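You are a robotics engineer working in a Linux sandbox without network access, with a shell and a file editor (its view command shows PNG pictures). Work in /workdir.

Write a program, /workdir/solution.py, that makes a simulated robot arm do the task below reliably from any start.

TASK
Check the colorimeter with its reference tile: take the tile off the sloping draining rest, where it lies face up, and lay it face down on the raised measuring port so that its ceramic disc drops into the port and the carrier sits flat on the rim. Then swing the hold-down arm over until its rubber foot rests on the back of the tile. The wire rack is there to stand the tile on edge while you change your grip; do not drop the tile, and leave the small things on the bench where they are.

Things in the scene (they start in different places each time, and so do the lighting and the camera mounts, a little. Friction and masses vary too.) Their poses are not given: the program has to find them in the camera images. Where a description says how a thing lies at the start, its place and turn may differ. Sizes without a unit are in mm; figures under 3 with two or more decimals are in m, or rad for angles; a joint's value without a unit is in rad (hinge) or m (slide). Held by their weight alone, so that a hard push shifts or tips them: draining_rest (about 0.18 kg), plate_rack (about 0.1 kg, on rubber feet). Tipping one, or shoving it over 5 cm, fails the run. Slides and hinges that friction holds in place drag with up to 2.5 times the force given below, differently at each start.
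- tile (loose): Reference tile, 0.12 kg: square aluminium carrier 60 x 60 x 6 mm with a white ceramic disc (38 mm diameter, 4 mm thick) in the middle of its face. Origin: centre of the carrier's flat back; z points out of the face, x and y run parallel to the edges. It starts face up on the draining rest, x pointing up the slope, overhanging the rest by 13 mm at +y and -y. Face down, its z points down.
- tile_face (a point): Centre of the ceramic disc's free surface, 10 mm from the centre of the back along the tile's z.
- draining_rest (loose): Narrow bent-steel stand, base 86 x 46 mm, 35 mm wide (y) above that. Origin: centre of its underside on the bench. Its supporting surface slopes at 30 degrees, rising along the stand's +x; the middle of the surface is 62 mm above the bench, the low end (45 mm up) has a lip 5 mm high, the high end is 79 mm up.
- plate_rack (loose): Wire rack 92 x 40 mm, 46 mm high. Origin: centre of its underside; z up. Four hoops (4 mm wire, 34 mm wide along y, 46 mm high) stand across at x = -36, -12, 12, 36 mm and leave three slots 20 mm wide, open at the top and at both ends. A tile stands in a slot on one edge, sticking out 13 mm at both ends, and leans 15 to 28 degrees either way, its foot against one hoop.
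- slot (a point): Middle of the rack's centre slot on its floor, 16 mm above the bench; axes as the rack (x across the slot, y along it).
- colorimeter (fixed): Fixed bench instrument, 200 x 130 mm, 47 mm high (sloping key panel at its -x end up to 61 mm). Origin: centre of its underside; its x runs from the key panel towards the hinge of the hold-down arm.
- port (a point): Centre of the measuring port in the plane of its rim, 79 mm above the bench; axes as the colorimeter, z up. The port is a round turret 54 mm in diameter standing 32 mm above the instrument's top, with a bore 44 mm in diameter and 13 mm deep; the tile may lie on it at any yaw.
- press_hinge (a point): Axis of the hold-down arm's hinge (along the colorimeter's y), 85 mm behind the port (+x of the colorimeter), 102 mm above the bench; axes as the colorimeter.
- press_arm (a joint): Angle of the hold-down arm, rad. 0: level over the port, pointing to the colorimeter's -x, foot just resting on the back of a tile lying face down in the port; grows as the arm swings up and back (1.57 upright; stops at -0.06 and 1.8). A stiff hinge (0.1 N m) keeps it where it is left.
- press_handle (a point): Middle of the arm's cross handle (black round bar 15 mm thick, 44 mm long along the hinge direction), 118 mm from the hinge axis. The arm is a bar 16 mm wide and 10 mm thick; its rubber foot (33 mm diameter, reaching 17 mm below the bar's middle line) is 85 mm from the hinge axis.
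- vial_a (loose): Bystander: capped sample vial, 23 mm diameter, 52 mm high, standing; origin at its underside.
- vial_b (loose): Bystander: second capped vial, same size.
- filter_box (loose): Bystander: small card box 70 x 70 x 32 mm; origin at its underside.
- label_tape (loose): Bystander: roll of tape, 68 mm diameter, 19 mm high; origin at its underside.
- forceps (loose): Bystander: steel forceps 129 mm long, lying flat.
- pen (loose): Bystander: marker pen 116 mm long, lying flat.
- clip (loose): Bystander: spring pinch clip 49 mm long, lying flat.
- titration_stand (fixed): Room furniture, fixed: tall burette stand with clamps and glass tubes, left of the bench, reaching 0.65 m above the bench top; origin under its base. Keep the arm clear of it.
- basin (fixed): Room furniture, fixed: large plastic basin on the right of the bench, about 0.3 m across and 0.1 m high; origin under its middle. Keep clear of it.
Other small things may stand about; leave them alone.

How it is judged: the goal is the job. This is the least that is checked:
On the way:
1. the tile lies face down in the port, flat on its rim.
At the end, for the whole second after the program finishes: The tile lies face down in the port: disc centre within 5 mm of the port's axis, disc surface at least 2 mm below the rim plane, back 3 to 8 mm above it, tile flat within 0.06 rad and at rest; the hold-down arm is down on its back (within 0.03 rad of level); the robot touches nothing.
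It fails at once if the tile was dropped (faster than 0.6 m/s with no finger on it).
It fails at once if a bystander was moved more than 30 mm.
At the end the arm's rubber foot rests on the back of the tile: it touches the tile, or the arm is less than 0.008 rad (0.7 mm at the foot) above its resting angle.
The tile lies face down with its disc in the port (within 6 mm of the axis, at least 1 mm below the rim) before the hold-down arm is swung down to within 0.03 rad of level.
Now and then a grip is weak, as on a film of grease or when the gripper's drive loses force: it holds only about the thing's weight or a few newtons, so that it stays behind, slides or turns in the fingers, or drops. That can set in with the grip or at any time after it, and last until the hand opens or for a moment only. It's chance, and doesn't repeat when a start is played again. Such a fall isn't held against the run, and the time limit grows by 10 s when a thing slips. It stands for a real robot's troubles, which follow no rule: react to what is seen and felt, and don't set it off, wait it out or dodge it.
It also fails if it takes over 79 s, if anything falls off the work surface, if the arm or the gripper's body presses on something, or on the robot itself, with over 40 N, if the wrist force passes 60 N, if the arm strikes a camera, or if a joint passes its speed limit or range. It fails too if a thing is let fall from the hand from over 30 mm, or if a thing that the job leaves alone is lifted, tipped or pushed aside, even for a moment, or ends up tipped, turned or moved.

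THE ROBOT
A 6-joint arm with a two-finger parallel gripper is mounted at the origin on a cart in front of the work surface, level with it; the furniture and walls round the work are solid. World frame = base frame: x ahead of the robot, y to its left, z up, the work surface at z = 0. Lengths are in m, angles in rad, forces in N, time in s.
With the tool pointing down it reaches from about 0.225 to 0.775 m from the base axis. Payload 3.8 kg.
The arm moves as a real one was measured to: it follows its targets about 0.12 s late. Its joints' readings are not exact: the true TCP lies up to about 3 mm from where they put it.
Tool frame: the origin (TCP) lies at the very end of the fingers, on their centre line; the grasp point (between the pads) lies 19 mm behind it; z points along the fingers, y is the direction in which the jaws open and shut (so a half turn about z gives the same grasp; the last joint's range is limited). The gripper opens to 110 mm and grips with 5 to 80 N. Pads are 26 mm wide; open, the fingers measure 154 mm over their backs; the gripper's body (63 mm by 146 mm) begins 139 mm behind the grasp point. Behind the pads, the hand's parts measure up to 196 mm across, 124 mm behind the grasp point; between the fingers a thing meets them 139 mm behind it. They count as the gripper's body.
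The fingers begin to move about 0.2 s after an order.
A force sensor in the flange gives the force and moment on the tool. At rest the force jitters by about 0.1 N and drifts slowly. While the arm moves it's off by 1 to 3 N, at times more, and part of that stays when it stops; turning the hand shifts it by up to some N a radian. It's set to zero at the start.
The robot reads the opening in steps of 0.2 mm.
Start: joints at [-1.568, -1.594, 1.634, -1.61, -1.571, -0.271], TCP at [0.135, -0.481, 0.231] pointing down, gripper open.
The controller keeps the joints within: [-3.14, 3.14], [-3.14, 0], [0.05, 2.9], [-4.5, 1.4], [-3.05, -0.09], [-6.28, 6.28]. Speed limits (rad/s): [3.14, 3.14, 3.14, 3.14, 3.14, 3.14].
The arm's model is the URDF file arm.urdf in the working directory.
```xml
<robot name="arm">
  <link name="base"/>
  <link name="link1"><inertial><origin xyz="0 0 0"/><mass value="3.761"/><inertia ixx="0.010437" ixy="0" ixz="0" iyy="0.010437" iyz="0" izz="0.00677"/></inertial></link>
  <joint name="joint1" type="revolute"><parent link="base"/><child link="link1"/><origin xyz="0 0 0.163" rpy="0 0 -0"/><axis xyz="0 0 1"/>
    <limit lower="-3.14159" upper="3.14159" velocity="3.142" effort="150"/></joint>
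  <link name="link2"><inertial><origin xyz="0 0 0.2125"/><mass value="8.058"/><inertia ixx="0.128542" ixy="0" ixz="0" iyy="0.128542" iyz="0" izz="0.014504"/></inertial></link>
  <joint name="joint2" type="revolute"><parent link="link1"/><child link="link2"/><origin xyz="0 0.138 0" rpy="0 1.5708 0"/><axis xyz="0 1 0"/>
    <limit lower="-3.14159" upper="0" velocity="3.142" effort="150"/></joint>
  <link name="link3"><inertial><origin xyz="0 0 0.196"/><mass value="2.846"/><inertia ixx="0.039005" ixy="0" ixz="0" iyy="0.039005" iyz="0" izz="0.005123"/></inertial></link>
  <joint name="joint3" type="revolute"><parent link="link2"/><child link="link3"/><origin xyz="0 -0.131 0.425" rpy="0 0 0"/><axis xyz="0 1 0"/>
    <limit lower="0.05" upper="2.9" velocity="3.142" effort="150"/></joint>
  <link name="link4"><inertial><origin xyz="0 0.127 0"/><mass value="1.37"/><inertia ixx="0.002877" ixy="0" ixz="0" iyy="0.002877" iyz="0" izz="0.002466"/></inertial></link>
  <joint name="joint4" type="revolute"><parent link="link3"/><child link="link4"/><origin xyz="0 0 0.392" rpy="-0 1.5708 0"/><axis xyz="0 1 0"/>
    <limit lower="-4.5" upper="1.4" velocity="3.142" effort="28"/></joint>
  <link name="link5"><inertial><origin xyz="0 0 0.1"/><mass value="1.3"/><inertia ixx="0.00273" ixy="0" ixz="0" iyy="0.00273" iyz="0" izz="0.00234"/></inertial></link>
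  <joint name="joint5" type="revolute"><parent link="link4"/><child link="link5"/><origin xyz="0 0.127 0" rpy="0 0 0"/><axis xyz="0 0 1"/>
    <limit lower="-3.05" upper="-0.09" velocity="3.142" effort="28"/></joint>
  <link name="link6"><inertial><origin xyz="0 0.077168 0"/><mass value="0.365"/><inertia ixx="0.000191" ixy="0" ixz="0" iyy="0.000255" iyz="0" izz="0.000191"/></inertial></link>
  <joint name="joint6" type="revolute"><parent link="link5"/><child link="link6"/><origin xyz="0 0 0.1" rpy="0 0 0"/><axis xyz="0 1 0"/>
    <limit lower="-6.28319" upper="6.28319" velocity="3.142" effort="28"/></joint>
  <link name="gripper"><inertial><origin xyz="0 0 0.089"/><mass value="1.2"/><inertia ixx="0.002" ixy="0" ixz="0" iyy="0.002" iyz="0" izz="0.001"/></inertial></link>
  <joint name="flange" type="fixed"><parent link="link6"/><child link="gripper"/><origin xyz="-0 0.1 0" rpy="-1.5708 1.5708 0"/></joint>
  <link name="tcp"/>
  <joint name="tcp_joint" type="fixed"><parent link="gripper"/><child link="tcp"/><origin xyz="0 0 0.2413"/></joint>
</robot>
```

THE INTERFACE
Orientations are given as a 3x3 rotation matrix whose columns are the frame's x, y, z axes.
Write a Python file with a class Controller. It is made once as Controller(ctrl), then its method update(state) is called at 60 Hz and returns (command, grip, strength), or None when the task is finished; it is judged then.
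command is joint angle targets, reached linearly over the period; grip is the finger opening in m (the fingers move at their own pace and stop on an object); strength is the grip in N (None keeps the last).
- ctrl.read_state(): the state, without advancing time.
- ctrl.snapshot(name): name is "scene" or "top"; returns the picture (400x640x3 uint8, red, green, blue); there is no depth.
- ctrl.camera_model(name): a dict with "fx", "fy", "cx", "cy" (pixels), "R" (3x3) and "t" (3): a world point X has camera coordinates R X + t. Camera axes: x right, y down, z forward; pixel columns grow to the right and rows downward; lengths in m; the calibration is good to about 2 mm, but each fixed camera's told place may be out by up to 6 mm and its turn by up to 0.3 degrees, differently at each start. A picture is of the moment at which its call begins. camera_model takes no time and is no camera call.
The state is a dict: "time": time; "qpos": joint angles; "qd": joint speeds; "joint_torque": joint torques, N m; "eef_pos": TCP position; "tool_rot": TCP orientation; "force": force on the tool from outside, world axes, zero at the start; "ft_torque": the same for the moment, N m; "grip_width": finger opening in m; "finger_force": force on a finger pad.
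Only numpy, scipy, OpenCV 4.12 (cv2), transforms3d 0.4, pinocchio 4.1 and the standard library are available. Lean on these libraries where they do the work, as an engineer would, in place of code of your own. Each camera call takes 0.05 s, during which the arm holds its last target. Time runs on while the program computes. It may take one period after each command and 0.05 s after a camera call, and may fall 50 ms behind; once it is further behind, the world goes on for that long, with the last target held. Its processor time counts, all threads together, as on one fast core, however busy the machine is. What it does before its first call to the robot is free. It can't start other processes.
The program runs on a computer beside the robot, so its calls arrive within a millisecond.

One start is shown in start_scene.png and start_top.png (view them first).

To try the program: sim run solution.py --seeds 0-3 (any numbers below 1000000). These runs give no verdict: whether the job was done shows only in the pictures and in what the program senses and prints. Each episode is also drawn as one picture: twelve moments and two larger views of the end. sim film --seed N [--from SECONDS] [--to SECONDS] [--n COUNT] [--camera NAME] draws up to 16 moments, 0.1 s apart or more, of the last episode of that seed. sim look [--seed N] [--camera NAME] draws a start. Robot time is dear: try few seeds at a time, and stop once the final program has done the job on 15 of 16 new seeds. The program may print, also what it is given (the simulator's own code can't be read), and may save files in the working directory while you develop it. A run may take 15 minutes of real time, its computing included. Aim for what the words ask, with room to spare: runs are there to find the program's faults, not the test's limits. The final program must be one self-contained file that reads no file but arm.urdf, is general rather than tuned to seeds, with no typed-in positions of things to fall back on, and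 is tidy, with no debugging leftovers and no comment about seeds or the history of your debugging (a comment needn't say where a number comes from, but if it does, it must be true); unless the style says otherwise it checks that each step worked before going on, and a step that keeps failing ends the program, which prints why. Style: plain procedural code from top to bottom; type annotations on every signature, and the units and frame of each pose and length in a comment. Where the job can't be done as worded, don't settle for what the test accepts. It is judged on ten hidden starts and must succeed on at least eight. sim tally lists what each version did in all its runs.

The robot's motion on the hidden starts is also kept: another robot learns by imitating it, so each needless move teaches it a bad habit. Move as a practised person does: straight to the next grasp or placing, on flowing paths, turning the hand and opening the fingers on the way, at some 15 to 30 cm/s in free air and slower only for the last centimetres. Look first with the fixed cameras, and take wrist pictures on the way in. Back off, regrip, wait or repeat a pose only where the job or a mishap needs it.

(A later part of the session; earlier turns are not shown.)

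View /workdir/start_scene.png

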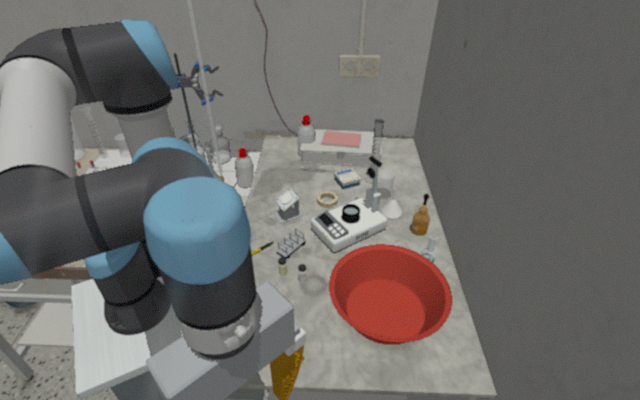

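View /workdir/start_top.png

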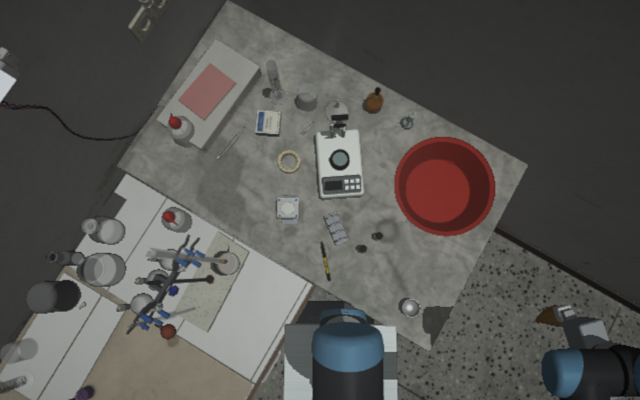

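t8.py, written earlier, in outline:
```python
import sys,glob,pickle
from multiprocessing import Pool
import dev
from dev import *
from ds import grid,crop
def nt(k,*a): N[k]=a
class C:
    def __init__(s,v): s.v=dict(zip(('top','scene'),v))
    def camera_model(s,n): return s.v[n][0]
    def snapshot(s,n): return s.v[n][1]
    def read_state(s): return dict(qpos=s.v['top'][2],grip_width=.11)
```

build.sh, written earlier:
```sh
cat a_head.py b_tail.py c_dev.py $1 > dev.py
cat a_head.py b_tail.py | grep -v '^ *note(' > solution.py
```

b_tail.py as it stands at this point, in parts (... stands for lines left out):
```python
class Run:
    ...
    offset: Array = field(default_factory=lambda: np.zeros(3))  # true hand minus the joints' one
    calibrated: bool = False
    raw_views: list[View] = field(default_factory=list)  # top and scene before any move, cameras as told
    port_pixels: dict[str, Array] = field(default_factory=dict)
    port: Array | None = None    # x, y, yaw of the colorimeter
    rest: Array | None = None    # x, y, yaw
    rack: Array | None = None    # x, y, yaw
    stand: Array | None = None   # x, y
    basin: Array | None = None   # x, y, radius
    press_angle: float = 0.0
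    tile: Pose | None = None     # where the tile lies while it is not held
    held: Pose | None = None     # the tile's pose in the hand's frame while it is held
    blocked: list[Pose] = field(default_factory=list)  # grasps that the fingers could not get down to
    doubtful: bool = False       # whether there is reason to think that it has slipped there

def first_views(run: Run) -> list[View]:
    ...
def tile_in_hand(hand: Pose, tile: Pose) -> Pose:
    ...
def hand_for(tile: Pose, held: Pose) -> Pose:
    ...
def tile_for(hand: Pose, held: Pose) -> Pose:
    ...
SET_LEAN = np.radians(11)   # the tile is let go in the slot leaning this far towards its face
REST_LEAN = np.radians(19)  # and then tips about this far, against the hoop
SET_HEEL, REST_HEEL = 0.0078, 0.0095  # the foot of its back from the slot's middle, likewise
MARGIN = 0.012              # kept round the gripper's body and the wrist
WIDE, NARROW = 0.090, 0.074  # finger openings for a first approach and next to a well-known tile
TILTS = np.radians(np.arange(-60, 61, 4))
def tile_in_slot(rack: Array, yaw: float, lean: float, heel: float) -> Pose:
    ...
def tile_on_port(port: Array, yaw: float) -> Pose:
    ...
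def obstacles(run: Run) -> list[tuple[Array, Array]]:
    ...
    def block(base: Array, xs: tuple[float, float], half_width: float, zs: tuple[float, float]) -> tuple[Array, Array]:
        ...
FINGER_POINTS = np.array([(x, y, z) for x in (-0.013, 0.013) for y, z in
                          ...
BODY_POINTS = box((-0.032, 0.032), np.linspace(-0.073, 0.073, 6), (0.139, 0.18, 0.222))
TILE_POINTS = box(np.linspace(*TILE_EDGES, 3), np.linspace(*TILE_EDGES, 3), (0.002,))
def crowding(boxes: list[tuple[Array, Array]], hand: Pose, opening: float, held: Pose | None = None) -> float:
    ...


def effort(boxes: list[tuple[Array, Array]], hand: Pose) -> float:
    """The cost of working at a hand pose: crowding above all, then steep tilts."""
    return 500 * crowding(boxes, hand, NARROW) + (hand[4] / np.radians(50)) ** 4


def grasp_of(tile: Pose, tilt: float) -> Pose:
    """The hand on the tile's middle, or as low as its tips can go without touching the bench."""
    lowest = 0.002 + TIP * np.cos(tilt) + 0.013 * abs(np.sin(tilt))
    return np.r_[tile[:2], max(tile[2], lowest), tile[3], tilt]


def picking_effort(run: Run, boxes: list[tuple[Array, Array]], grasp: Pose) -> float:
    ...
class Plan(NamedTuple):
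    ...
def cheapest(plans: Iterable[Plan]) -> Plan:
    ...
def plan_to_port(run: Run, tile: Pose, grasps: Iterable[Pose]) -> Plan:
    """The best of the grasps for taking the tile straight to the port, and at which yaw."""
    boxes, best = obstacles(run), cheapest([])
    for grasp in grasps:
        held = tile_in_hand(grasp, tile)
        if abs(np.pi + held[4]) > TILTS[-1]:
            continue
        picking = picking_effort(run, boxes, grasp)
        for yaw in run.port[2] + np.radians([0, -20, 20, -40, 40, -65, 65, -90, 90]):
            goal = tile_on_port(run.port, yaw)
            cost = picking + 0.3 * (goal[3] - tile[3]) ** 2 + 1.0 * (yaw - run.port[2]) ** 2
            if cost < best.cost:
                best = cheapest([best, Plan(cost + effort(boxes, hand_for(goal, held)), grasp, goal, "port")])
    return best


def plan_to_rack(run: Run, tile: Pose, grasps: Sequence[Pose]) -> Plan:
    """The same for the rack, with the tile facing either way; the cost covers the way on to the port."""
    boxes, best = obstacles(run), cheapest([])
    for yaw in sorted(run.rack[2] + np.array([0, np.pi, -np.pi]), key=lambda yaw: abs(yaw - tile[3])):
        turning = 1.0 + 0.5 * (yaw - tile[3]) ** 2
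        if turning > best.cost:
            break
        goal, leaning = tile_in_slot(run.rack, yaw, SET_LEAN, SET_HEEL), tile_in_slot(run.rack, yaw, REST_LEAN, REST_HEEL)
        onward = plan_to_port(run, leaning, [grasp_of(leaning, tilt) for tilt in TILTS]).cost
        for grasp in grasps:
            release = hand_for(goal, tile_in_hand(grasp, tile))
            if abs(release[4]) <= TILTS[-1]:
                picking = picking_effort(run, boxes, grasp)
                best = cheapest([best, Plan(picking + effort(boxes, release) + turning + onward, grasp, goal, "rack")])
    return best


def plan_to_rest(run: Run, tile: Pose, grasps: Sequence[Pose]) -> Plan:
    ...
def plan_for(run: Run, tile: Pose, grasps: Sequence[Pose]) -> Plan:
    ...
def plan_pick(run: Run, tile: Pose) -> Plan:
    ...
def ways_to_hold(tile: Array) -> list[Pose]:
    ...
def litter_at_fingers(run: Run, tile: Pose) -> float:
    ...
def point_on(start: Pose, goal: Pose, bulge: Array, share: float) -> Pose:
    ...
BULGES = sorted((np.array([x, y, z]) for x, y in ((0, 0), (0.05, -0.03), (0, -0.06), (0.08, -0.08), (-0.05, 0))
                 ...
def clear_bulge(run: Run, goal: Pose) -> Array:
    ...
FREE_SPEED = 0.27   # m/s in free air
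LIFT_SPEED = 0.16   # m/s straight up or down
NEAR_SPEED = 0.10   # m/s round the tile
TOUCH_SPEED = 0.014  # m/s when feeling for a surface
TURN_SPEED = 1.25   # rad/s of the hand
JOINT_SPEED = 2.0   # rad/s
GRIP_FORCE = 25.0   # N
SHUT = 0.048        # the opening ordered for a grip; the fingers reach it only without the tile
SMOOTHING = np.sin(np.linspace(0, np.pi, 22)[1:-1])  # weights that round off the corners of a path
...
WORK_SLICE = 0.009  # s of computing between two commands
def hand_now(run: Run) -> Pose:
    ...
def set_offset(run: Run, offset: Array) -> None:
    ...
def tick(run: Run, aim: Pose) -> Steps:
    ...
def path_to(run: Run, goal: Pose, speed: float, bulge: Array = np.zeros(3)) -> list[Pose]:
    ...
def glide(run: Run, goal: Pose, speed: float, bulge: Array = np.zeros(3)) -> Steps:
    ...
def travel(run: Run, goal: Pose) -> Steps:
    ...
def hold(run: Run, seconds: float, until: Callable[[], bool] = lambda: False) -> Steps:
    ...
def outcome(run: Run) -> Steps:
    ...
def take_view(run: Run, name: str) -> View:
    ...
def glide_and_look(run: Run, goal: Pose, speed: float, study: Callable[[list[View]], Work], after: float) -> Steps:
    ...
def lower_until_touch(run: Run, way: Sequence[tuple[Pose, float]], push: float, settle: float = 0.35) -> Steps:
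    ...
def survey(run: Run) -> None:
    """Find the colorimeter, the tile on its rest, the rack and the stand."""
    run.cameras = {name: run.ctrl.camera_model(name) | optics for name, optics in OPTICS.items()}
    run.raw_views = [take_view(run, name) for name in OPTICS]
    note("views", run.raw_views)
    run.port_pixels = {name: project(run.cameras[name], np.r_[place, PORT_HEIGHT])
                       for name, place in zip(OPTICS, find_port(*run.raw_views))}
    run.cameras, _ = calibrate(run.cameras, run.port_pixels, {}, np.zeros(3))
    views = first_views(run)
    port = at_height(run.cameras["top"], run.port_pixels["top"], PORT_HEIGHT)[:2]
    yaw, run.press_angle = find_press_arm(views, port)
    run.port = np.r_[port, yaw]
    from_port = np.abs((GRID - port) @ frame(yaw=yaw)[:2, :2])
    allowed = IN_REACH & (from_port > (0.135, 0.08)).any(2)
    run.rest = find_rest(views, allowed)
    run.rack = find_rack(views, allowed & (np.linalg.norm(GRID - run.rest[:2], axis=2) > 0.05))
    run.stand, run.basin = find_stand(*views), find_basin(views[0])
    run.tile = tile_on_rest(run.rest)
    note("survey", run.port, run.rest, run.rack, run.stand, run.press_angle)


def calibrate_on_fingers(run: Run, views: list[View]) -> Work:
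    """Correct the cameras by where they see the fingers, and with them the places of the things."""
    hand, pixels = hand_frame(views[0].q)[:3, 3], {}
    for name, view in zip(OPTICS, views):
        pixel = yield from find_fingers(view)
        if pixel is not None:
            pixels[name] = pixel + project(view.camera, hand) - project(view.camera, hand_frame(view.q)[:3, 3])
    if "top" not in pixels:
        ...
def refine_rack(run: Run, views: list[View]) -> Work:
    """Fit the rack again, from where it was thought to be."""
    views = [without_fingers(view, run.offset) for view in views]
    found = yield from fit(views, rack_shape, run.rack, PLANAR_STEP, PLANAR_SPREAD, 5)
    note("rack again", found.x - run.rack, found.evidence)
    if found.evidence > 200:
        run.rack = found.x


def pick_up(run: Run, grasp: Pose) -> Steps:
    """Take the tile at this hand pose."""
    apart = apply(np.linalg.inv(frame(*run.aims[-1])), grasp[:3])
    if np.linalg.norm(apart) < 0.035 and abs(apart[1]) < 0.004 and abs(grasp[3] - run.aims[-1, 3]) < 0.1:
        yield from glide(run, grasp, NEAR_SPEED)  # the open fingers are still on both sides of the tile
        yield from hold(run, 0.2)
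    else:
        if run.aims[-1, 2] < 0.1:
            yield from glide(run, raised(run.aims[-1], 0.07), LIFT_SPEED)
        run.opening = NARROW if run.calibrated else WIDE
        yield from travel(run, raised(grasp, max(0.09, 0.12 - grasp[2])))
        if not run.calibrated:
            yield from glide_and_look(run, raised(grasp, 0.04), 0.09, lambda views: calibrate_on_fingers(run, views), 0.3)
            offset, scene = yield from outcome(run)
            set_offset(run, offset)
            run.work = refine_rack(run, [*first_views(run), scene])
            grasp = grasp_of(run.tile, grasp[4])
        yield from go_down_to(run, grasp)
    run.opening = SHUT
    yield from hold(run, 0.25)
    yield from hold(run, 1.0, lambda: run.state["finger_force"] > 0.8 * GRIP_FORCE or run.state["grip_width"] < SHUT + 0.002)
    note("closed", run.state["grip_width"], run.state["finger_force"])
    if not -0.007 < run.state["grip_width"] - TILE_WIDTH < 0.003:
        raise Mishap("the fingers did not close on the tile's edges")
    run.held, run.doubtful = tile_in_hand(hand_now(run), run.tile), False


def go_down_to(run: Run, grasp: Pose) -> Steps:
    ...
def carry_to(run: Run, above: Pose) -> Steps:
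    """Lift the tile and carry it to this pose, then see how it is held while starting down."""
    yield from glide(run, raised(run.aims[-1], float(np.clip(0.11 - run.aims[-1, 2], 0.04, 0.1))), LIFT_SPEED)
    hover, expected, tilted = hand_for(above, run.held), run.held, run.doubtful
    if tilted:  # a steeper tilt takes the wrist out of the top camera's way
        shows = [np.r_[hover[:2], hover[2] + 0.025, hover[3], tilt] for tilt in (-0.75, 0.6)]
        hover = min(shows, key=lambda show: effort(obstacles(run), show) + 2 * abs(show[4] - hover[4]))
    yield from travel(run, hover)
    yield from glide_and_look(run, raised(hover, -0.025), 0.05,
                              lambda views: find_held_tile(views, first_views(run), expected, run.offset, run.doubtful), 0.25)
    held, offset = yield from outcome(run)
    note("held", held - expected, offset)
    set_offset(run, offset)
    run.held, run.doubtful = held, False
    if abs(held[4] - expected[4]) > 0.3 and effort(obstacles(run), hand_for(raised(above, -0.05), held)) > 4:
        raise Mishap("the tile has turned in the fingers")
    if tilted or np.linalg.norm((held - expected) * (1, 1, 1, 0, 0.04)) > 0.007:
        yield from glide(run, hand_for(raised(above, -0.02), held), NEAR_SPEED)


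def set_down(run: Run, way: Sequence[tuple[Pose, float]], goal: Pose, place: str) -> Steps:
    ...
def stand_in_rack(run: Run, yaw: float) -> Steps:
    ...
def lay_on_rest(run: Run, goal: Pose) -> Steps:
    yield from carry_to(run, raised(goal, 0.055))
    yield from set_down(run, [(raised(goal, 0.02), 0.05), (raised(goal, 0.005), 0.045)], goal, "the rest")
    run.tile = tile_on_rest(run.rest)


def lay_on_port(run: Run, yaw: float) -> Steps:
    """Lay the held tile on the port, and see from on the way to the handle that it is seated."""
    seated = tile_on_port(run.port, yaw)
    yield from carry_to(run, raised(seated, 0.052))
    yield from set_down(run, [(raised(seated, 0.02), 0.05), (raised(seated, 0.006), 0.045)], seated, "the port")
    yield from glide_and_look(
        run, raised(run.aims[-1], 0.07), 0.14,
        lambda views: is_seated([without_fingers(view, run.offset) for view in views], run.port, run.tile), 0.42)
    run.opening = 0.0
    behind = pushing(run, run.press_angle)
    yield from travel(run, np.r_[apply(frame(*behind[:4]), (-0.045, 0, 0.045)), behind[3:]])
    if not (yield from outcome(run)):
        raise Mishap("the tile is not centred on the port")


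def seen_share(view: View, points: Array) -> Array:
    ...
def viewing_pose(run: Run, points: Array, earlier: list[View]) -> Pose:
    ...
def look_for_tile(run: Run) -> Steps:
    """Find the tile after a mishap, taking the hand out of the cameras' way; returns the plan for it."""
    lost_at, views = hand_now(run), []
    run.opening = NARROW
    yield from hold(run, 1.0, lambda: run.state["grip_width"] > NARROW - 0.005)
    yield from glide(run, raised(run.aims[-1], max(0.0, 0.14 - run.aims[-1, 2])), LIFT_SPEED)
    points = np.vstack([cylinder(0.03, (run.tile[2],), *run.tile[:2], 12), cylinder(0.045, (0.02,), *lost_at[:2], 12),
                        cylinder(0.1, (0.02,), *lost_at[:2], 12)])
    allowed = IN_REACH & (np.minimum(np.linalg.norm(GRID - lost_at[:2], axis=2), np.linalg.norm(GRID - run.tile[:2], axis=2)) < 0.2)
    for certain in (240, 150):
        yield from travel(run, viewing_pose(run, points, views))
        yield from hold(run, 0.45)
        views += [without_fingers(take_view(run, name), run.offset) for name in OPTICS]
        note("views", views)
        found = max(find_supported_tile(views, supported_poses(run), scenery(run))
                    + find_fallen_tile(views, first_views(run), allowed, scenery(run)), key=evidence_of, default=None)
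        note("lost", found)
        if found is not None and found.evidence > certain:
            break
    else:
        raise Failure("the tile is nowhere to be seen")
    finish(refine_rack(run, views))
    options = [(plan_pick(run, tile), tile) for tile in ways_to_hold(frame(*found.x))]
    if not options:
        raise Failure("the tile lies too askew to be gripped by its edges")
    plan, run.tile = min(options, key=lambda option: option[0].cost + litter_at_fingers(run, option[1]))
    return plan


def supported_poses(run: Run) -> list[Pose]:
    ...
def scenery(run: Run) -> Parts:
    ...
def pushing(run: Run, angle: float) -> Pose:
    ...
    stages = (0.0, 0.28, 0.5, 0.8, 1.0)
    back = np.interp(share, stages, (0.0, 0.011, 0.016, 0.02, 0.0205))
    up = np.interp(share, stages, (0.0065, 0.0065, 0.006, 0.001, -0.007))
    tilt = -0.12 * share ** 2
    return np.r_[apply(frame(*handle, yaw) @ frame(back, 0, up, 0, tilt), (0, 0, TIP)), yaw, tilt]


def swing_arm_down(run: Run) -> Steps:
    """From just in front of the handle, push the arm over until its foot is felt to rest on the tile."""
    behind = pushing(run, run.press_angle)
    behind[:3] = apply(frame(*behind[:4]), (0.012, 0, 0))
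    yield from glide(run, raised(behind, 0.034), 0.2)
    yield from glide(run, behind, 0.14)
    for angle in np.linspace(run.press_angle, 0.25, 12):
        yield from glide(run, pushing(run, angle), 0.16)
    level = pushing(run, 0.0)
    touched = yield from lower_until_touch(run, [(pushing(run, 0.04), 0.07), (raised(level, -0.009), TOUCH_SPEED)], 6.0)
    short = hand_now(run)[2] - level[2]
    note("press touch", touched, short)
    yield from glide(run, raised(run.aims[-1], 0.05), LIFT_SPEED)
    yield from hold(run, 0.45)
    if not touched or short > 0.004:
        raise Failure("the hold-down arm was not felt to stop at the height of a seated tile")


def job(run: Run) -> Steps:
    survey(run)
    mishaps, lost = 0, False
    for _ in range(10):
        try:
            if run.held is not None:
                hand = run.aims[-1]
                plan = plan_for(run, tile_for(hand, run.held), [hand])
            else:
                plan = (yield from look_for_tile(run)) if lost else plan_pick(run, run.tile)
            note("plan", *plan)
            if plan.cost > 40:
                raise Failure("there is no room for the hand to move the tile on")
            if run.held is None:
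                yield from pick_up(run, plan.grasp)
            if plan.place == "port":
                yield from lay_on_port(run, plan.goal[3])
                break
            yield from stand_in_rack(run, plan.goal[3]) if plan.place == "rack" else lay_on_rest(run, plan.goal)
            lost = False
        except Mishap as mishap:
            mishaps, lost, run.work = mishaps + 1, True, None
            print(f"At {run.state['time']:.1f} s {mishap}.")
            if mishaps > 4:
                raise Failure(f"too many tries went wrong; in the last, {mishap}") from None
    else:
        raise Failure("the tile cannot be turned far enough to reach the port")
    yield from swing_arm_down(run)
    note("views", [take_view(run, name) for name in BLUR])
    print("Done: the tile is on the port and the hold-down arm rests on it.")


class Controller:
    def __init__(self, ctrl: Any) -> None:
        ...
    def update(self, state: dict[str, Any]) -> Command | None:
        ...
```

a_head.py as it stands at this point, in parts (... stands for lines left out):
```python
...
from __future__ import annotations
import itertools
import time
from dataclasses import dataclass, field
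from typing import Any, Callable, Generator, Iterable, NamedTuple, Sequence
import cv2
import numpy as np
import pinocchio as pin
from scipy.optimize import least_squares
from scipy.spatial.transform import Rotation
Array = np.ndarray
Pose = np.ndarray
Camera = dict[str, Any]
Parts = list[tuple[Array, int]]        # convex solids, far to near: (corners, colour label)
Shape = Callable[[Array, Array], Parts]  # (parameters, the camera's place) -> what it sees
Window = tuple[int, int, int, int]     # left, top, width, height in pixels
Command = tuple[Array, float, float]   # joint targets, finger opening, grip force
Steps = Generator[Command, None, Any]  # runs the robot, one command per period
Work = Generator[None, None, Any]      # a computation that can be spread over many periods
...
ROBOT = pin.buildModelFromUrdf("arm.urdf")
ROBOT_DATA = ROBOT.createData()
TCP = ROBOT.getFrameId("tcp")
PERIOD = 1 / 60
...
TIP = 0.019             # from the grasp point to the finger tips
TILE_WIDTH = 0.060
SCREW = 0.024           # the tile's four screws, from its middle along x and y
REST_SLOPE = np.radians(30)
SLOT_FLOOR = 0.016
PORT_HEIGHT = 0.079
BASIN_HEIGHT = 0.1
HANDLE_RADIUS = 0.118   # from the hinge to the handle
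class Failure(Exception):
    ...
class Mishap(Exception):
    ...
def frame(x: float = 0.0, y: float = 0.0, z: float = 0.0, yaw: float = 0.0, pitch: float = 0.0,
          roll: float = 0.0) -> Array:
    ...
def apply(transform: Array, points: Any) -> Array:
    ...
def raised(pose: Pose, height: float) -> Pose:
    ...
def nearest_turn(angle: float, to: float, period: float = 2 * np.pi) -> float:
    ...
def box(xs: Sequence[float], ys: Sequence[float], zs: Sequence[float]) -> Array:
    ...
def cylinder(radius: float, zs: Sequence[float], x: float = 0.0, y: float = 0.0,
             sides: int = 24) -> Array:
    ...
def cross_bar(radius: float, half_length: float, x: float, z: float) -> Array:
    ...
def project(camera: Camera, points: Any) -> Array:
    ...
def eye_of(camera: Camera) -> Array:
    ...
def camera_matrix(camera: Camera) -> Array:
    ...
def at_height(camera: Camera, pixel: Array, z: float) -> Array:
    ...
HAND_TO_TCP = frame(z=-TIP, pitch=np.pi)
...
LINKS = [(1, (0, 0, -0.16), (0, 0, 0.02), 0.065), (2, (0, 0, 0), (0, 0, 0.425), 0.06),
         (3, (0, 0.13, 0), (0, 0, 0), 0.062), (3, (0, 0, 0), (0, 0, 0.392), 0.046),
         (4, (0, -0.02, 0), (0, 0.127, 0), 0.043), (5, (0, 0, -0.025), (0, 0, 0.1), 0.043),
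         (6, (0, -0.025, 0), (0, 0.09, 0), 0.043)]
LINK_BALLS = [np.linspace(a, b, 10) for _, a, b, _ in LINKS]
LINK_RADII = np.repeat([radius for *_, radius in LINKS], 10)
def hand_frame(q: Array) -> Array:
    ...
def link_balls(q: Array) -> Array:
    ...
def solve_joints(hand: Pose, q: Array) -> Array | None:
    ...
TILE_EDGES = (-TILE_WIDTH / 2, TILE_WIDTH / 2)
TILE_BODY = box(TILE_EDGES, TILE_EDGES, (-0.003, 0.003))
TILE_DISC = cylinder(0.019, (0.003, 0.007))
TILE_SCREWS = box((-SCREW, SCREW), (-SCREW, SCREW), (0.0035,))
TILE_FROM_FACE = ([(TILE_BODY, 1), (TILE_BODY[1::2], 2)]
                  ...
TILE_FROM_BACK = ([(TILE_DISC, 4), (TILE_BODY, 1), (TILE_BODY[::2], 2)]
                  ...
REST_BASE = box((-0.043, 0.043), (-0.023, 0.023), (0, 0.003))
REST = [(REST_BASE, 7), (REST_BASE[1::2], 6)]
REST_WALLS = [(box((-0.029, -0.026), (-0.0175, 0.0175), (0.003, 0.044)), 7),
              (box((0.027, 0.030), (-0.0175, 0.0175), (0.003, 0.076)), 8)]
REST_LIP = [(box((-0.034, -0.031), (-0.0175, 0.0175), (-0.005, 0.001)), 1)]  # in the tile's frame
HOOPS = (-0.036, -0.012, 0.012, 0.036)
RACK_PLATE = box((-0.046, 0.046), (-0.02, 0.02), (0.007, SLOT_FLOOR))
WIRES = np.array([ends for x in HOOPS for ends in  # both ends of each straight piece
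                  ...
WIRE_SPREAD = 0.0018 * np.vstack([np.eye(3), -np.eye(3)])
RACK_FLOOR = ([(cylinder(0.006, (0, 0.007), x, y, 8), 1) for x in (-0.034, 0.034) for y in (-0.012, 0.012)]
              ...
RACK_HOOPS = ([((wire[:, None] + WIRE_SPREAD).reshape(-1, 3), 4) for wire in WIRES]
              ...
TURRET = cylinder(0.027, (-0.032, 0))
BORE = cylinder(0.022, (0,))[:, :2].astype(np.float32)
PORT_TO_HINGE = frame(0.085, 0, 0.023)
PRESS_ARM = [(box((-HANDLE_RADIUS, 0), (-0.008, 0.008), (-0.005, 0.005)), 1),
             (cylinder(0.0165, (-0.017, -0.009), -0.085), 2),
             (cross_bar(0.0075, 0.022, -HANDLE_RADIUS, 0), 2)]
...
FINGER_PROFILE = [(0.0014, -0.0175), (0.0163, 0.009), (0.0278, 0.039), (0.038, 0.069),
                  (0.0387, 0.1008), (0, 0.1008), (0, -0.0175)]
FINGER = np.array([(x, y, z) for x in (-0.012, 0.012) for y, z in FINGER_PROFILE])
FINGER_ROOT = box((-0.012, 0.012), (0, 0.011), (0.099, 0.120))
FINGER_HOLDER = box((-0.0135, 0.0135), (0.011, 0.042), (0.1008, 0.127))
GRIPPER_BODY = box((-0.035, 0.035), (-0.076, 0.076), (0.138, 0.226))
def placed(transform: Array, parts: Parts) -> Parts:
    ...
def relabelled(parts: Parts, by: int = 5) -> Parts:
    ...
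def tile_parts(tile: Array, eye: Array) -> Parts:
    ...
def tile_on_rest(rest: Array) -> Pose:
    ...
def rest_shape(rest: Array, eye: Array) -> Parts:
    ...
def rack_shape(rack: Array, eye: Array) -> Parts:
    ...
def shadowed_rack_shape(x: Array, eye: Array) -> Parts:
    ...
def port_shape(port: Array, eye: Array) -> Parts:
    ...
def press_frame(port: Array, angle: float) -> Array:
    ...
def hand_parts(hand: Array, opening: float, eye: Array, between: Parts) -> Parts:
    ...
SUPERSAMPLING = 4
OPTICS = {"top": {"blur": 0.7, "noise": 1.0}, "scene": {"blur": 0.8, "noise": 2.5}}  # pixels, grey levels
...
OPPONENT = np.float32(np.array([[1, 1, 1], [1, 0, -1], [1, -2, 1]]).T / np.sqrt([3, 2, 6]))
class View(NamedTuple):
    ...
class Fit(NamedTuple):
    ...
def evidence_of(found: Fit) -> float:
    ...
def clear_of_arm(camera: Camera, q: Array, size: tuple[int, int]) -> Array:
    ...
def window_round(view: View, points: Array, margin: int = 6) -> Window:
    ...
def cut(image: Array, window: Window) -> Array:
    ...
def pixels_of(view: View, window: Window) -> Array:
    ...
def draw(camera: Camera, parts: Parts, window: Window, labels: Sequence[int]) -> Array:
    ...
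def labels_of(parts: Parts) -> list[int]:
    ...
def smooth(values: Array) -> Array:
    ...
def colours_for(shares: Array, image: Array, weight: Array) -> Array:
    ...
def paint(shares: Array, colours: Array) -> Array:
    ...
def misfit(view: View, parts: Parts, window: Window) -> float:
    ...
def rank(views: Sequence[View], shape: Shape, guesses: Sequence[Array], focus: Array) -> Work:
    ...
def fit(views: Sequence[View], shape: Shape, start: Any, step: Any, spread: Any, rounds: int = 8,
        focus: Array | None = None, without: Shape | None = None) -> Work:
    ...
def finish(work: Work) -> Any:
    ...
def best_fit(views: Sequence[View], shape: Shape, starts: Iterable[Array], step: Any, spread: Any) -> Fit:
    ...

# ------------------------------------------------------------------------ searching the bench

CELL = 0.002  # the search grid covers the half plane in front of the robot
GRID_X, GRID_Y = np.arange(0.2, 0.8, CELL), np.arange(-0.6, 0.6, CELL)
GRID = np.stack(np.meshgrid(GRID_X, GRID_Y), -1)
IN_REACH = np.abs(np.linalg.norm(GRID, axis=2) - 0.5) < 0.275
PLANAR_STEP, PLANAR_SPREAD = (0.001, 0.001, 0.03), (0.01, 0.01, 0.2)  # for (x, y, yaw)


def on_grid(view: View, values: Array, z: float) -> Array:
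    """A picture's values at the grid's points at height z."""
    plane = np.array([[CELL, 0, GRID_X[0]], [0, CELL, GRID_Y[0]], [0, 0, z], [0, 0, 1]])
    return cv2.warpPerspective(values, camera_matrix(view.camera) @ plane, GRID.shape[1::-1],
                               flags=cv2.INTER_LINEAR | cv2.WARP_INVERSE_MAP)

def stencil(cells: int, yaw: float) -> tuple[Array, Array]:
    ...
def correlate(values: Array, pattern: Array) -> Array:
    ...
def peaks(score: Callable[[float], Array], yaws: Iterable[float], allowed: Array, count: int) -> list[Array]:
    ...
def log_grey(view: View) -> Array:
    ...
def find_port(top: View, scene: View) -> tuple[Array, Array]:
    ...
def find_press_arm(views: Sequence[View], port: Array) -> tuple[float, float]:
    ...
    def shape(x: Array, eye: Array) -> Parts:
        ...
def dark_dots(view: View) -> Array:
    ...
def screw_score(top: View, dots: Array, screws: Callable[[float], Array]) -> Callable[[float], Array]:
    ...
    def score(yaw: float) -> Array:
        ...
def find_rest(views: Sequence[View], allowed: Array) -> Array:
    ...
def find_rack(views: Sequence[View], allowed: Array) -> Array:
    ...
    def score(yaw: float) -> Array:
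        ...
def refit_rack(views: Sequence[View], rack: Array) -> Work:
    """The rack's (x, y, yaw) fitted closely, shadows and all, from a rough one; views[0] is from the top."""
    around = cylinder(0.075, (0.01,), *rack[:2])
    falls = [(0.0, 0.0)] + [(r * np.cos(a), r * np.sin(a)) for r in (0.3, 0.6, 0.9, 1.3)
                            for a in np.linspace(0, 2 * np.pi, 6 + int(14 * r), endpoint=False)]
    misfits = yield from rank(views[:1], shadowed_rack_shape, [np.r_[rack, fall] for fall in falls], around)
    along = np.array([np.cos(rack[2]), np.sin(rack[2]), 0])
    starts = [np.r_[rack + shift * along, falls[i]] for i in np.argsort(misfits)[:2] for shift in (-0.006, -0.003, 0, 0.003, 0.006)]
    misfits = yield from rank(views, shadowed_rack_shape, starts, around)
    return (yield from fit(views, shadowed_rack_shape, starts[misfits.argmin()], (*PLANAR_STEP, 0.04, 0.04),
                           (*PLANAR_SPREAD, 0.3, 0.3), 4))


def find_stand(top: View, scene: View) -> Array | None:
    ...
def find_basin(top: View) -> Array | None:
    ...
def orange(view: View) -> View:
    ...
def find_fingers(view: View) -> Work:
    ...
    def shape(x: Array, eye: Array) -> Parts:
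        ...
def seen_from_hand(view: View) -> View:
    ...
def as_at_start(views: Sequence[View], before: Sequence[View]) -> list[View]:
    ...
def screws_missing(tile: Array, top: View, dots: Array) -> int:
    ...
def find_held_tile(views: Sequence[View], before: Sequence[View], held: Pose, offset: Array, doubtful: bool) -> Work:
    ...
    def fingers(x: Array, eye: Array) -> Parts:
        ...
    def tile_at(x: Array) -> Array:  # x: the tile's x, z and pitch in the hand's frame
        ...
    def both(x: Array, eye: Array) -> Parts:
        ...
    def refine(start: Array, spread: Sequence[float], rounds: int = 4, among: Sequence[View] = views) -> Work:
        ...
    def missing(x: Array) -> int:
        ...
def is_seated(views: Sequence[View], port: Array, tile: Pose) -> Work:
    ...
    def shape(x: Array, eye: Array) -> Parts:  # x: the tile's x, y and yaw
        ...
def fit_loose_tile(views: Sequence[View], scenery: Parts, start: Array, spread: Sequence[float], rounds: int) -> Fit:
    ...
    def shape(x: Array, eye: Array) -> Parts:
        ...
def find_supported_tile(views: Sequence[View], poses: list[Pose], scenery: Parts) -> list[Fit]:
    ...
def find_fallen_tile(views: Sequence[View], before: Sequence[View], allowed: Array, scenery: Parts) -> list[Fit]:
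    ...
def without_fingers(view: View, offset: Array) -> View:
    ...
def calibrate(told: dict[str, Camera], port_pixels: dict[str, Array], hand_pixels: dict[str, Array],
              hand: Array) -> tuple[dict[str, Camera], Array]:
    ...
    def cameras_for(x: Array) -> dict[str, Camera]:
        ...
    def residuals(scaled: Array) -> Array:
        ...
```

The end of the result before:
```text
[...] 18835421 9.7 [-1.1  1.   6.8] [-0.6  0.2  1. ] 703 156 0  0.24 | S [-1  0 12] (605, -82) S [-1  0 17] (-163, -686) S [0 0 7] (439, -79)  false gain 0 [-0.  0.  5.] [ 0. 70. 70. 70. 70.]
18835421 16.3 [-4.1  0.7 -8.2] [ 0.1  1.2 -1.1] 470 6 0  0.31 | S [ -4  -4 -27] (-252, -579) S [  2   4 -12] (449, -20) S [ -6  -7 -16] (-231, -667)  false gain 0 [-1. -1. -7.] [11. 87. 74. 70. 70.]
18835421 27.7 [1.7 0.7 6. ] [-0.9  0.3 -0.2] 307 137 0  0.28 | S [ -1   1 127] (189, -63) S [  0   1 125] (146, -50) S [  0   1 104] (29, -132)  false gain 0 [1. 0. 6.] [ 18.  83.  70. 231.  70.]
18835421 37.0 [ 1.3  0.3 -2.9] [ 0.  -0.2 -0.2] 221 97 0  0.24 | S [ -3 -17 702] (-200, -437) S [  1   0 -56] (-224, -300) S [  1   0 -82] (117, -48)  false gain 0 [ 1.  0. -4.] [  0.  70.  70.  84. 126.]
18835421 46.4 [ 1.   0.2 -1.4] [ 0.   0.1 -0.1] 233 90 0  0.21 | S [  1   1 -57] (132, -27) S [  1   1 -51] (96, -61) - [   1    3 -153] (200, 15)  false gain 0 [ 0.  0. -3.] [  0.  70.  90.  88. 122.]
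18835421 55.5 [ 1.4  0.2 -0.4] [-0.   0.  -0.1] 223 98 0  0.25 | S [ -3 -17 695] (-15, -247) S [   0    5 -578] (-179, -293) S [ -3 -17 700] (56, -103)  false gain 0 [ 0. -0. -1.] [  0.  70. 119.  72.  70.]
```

```bash
cd /workdir && cat > ed2.py <<'E'
a=open('a_head.py').read(); b=open('b_tail.py').read()
def rep(s,o,n):
    assert s.count(o)==1,(s.count(o),o); return s.replace(o,n)
b=rep(b,"    stand: Array | None = None   # x, y\n","    shadow: Array | None = None  # how far (x, y) shadows fall aside per unit of height\n    stand: Array | None = None   # x, y\n")
b=rep(b,'''    run.tile = tile_on_rest(run.rest)
    note("survey", run.port, run.rest, run.rack, run.stand, run.press_angle)
''','''    run.tile = tile_on_rest(run.rest)
    note("survey", run.port, run.rest, run.rack, run.stand, run.press_angle)


def confirm_rack(run: Run) -> Work:
    """Fit the rack closely in the first pictures."""
    found = yield from refit_rack(first_views(run), run.rack)
    note("rack refit", found.x[:3] - run.rack, found.evidence)
    if found.evidence < 250:
        raise Failure("the wire rack is not to be seen")
    run.rack, run.shadow = found.x[:3], found.x[3:]
''')
b=rep(b,'''    found = yield from fit(views, rack_shape, run.rack, PLANAR_STEP, PLANAR_SPREAD, 5)
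    note("rack again", found.x - run.rack, found.evidence)
    if found.evidence > 200:
        run.rack = found.x
''','''    found = yield from fit(views, shadowed_rack_shape, np.r_[run.rack, run.shadow], SHADOWED_STEP,
                           (*PLANAR_SPREAD, 0.02, 0.02), 4)
    note("rack again", found.x[:3] - run.rack, found.evidence)
    if found.evidence > 250:
        run.rack = found.x[:3]
''')
a=rep(a,'''starts[misfits.argmin()], (*PLANAR_STEP, 0.04, 0.04),
''','''starts[misfits.argmin()], SHADOWED_STEP,
''')
a=rep(a,"# for (x, y, yaw)\n","# for (x, y, yaw)\nSHADOWED_STEP = (*PLANAR_STEP, 0.04, 0.04)\n")
b=rep(b,'''        if not run.calibrated:
            yield from glide_and_look''','''        if not run.calibrated:
            yield from outcome(run)
            yield from glide_and_look''')
b=rep(b,"    survey(run)\n    mishaps","    survey(run)\n    run.work = confirm_rack(run)\n    mishaps")
b=rep(b,'''    yield from outcome(run)
    upright, leaning''','''    yield from outcome(run)
    yaw = nearest_turn(run.rack[2], yaw, np.pi)
    upright, leaning''')
# visibility
b=rep(b,'''def grasp_of(''','''def hiding(camera: Camera, hand: Pose, wanted: float) -> float:
    """A cost for the wrist being less than the wanted angle out of the line from the tile to the camera."""
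    ray = eye_of(camera) - hand[:3]
    return 6 * max(0.0, wanted - np.arccos(frame(*hand)[:3, 2] @ ray / np.linalg.norm(ray)))


def grasp_of(''')
b=rep(b,'''            cost = picking + 0.3 * (goal[3] - tile[3]) ** 2 + 1.0 * (yaw - run.port[2]) ** 2
            if cost < best.cost:
                best = cheapest([best, Plan(cost + effort(boxes, hand_for(goal, held)), grasp, goal, "port")])''','''            release = hand_for(goal, held)
            cost = (picking + 0.3 * (goal[3] - tile[3]) ** 2 + (yaw - run.port[2]) ** 2
                    + hiding(run.cameras["top"], release, 0.42) + hiding(run.cameras["scene"], release, 0.62))
            if cost < best.cost:
                best = cheapest([best, Plan(cost + effort(boxes, release), grasp, goal, "port")])''')
b=rep(b,'''                picking = picking_effort(run, boxes, grasp)
                best = cheapest([best, Plan(picking + effort(boxes, release) + turning + onward, grasp, goal, "rack")])''','''                cost = picking_effort(run, boxes, grasp) + effort(boxes, release) + turning + onward
                best = cheapest([best, Plan(cost + hiding(run.cameras["top"], release, 0.45), grasp, goal, "rack")])''')
# seated after all
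b=rep(b,'''    run.opening = 0.0
    behind = pushing(run, run.press_angle)
    yield from travel(run, np.r_[apply(frame(*behind[:4]), (-0.045, 0, 0.045)), behind[3:]])
    if not''','''    yield from go_to_handle(run)
    if not''')
b=rep(b,'''def swing_arm_down(''','''def go_to_handle(run: Run) -> Steps:
    """Shut the fingers and bring them to just above and in front of the handle."""
    run.opening, behind = 0.0, pushing(run, run.press_angle)
    yield from travel(run, np.r_[apply(frame(*behind[:4]), (-0.045, 0, 0.045)), behind[3:]])


def swing_arm_down(''')
b=rep(b,'''taking the hand out of the cameras' way; returns the plan for it."""''','''taking the hand out of the cameras' way.

    Returns the plan for it, or None if it turns out to be seated in the port.
    """''')
b=rep(b,'''    finish(refine_rack(run, views))
    options = [(plan_pick(run, tile), tile) for tile in ways_to_hold(frame(*found.x))]
    if not options:
        raise Failure("the tile lies too askew to be gripped by its edges")
''','''    poses = ways_to_hold(frame(*found.x))
    if not poses:
        raise Failure("the tile lies too askew to be gripped by its edges")
    on_port = np.linalg.norm((poses[0] - tile_on_port(run.port, 0.0)) * (1, 1, 1, 0, 0.04)) < 0.007
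    if on_port and finish(is_seated(views, run.port, poses[0])):
        return None
    finish(refine_rack(run, views))
    options = [(plan_pick(run, tile), tile) for tile in poses]
''')
b=rep(b,'''            note("plan", *plan)
''','''            if plan is None:
                yield from go_to_handle(run)
                break
            note("plan", *plan)
''')
open('a_head.py','w').write(a); open('b_tail.py','w').write(b)
E
python ed2.py; sh build.sh; cat > t11.py <<'E'
from t8 import *
ims=[]
for f in sorted(glob.glob('starts/*')):
    if f[-9:-4] not in('76802','03833'): continue
    v=pickle.load(open(f,'rb')); r=Run(C(v),{},None,None); survey(r); V=first_views(r)
    for view,reach in zip(V,((11,11),(37,13))):
        red, green, blue = view.image.transpose(2, 0, 1)
        tips = np.uint8((blue > 1.5 * red) & (blue > 1.2 * green) & (blue > red + 25) & (view.clear > 0))
        t2 = cv2.morphologyEx(tips, cv2.MORPH_OPEN, np.ones((2, 2)), anchor=(1, 1))
        _, _, stats, centres = cv2.connectedComponentsWithStats(cv2.dilate(t2, np.ones(reach)))
        P=project(view.camera,(.322,.325,.41)); print(f,P.round(),[(c.round().tolist(),int(s[4])) for c,s in zip(centres[1:],stats[1:]) if np.linalg.norm(c-P)<90])
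        im=np.uint8(view.image*(.7+.3*view.clear[...,None])); im[t2>0]=(255,0,255); ims.append(crop(im,P,60,4))
grid(ims,4)
E
OMP_NUM_THREADS=1 python t11.py
```

View /workdir/v.png

```text
starts/b18776802.pkl [187. 263.] [([190.0, 263.0], 898), ([172.0, 295.0], 333), ([153.0, 324.0], 920)]
starts/b18776802.pkl [200.  83.] [([195.0, 86.0], 2637)]
starts/s19003833.pkl [184. 258.] [([187.0, 260.0], 938), ([168.0, 293.0], 358), ([147.0, 322.0], 983)]
starts/s19003833.pkl [208.  82.] [([203.0, 87.0], 2761)]
```

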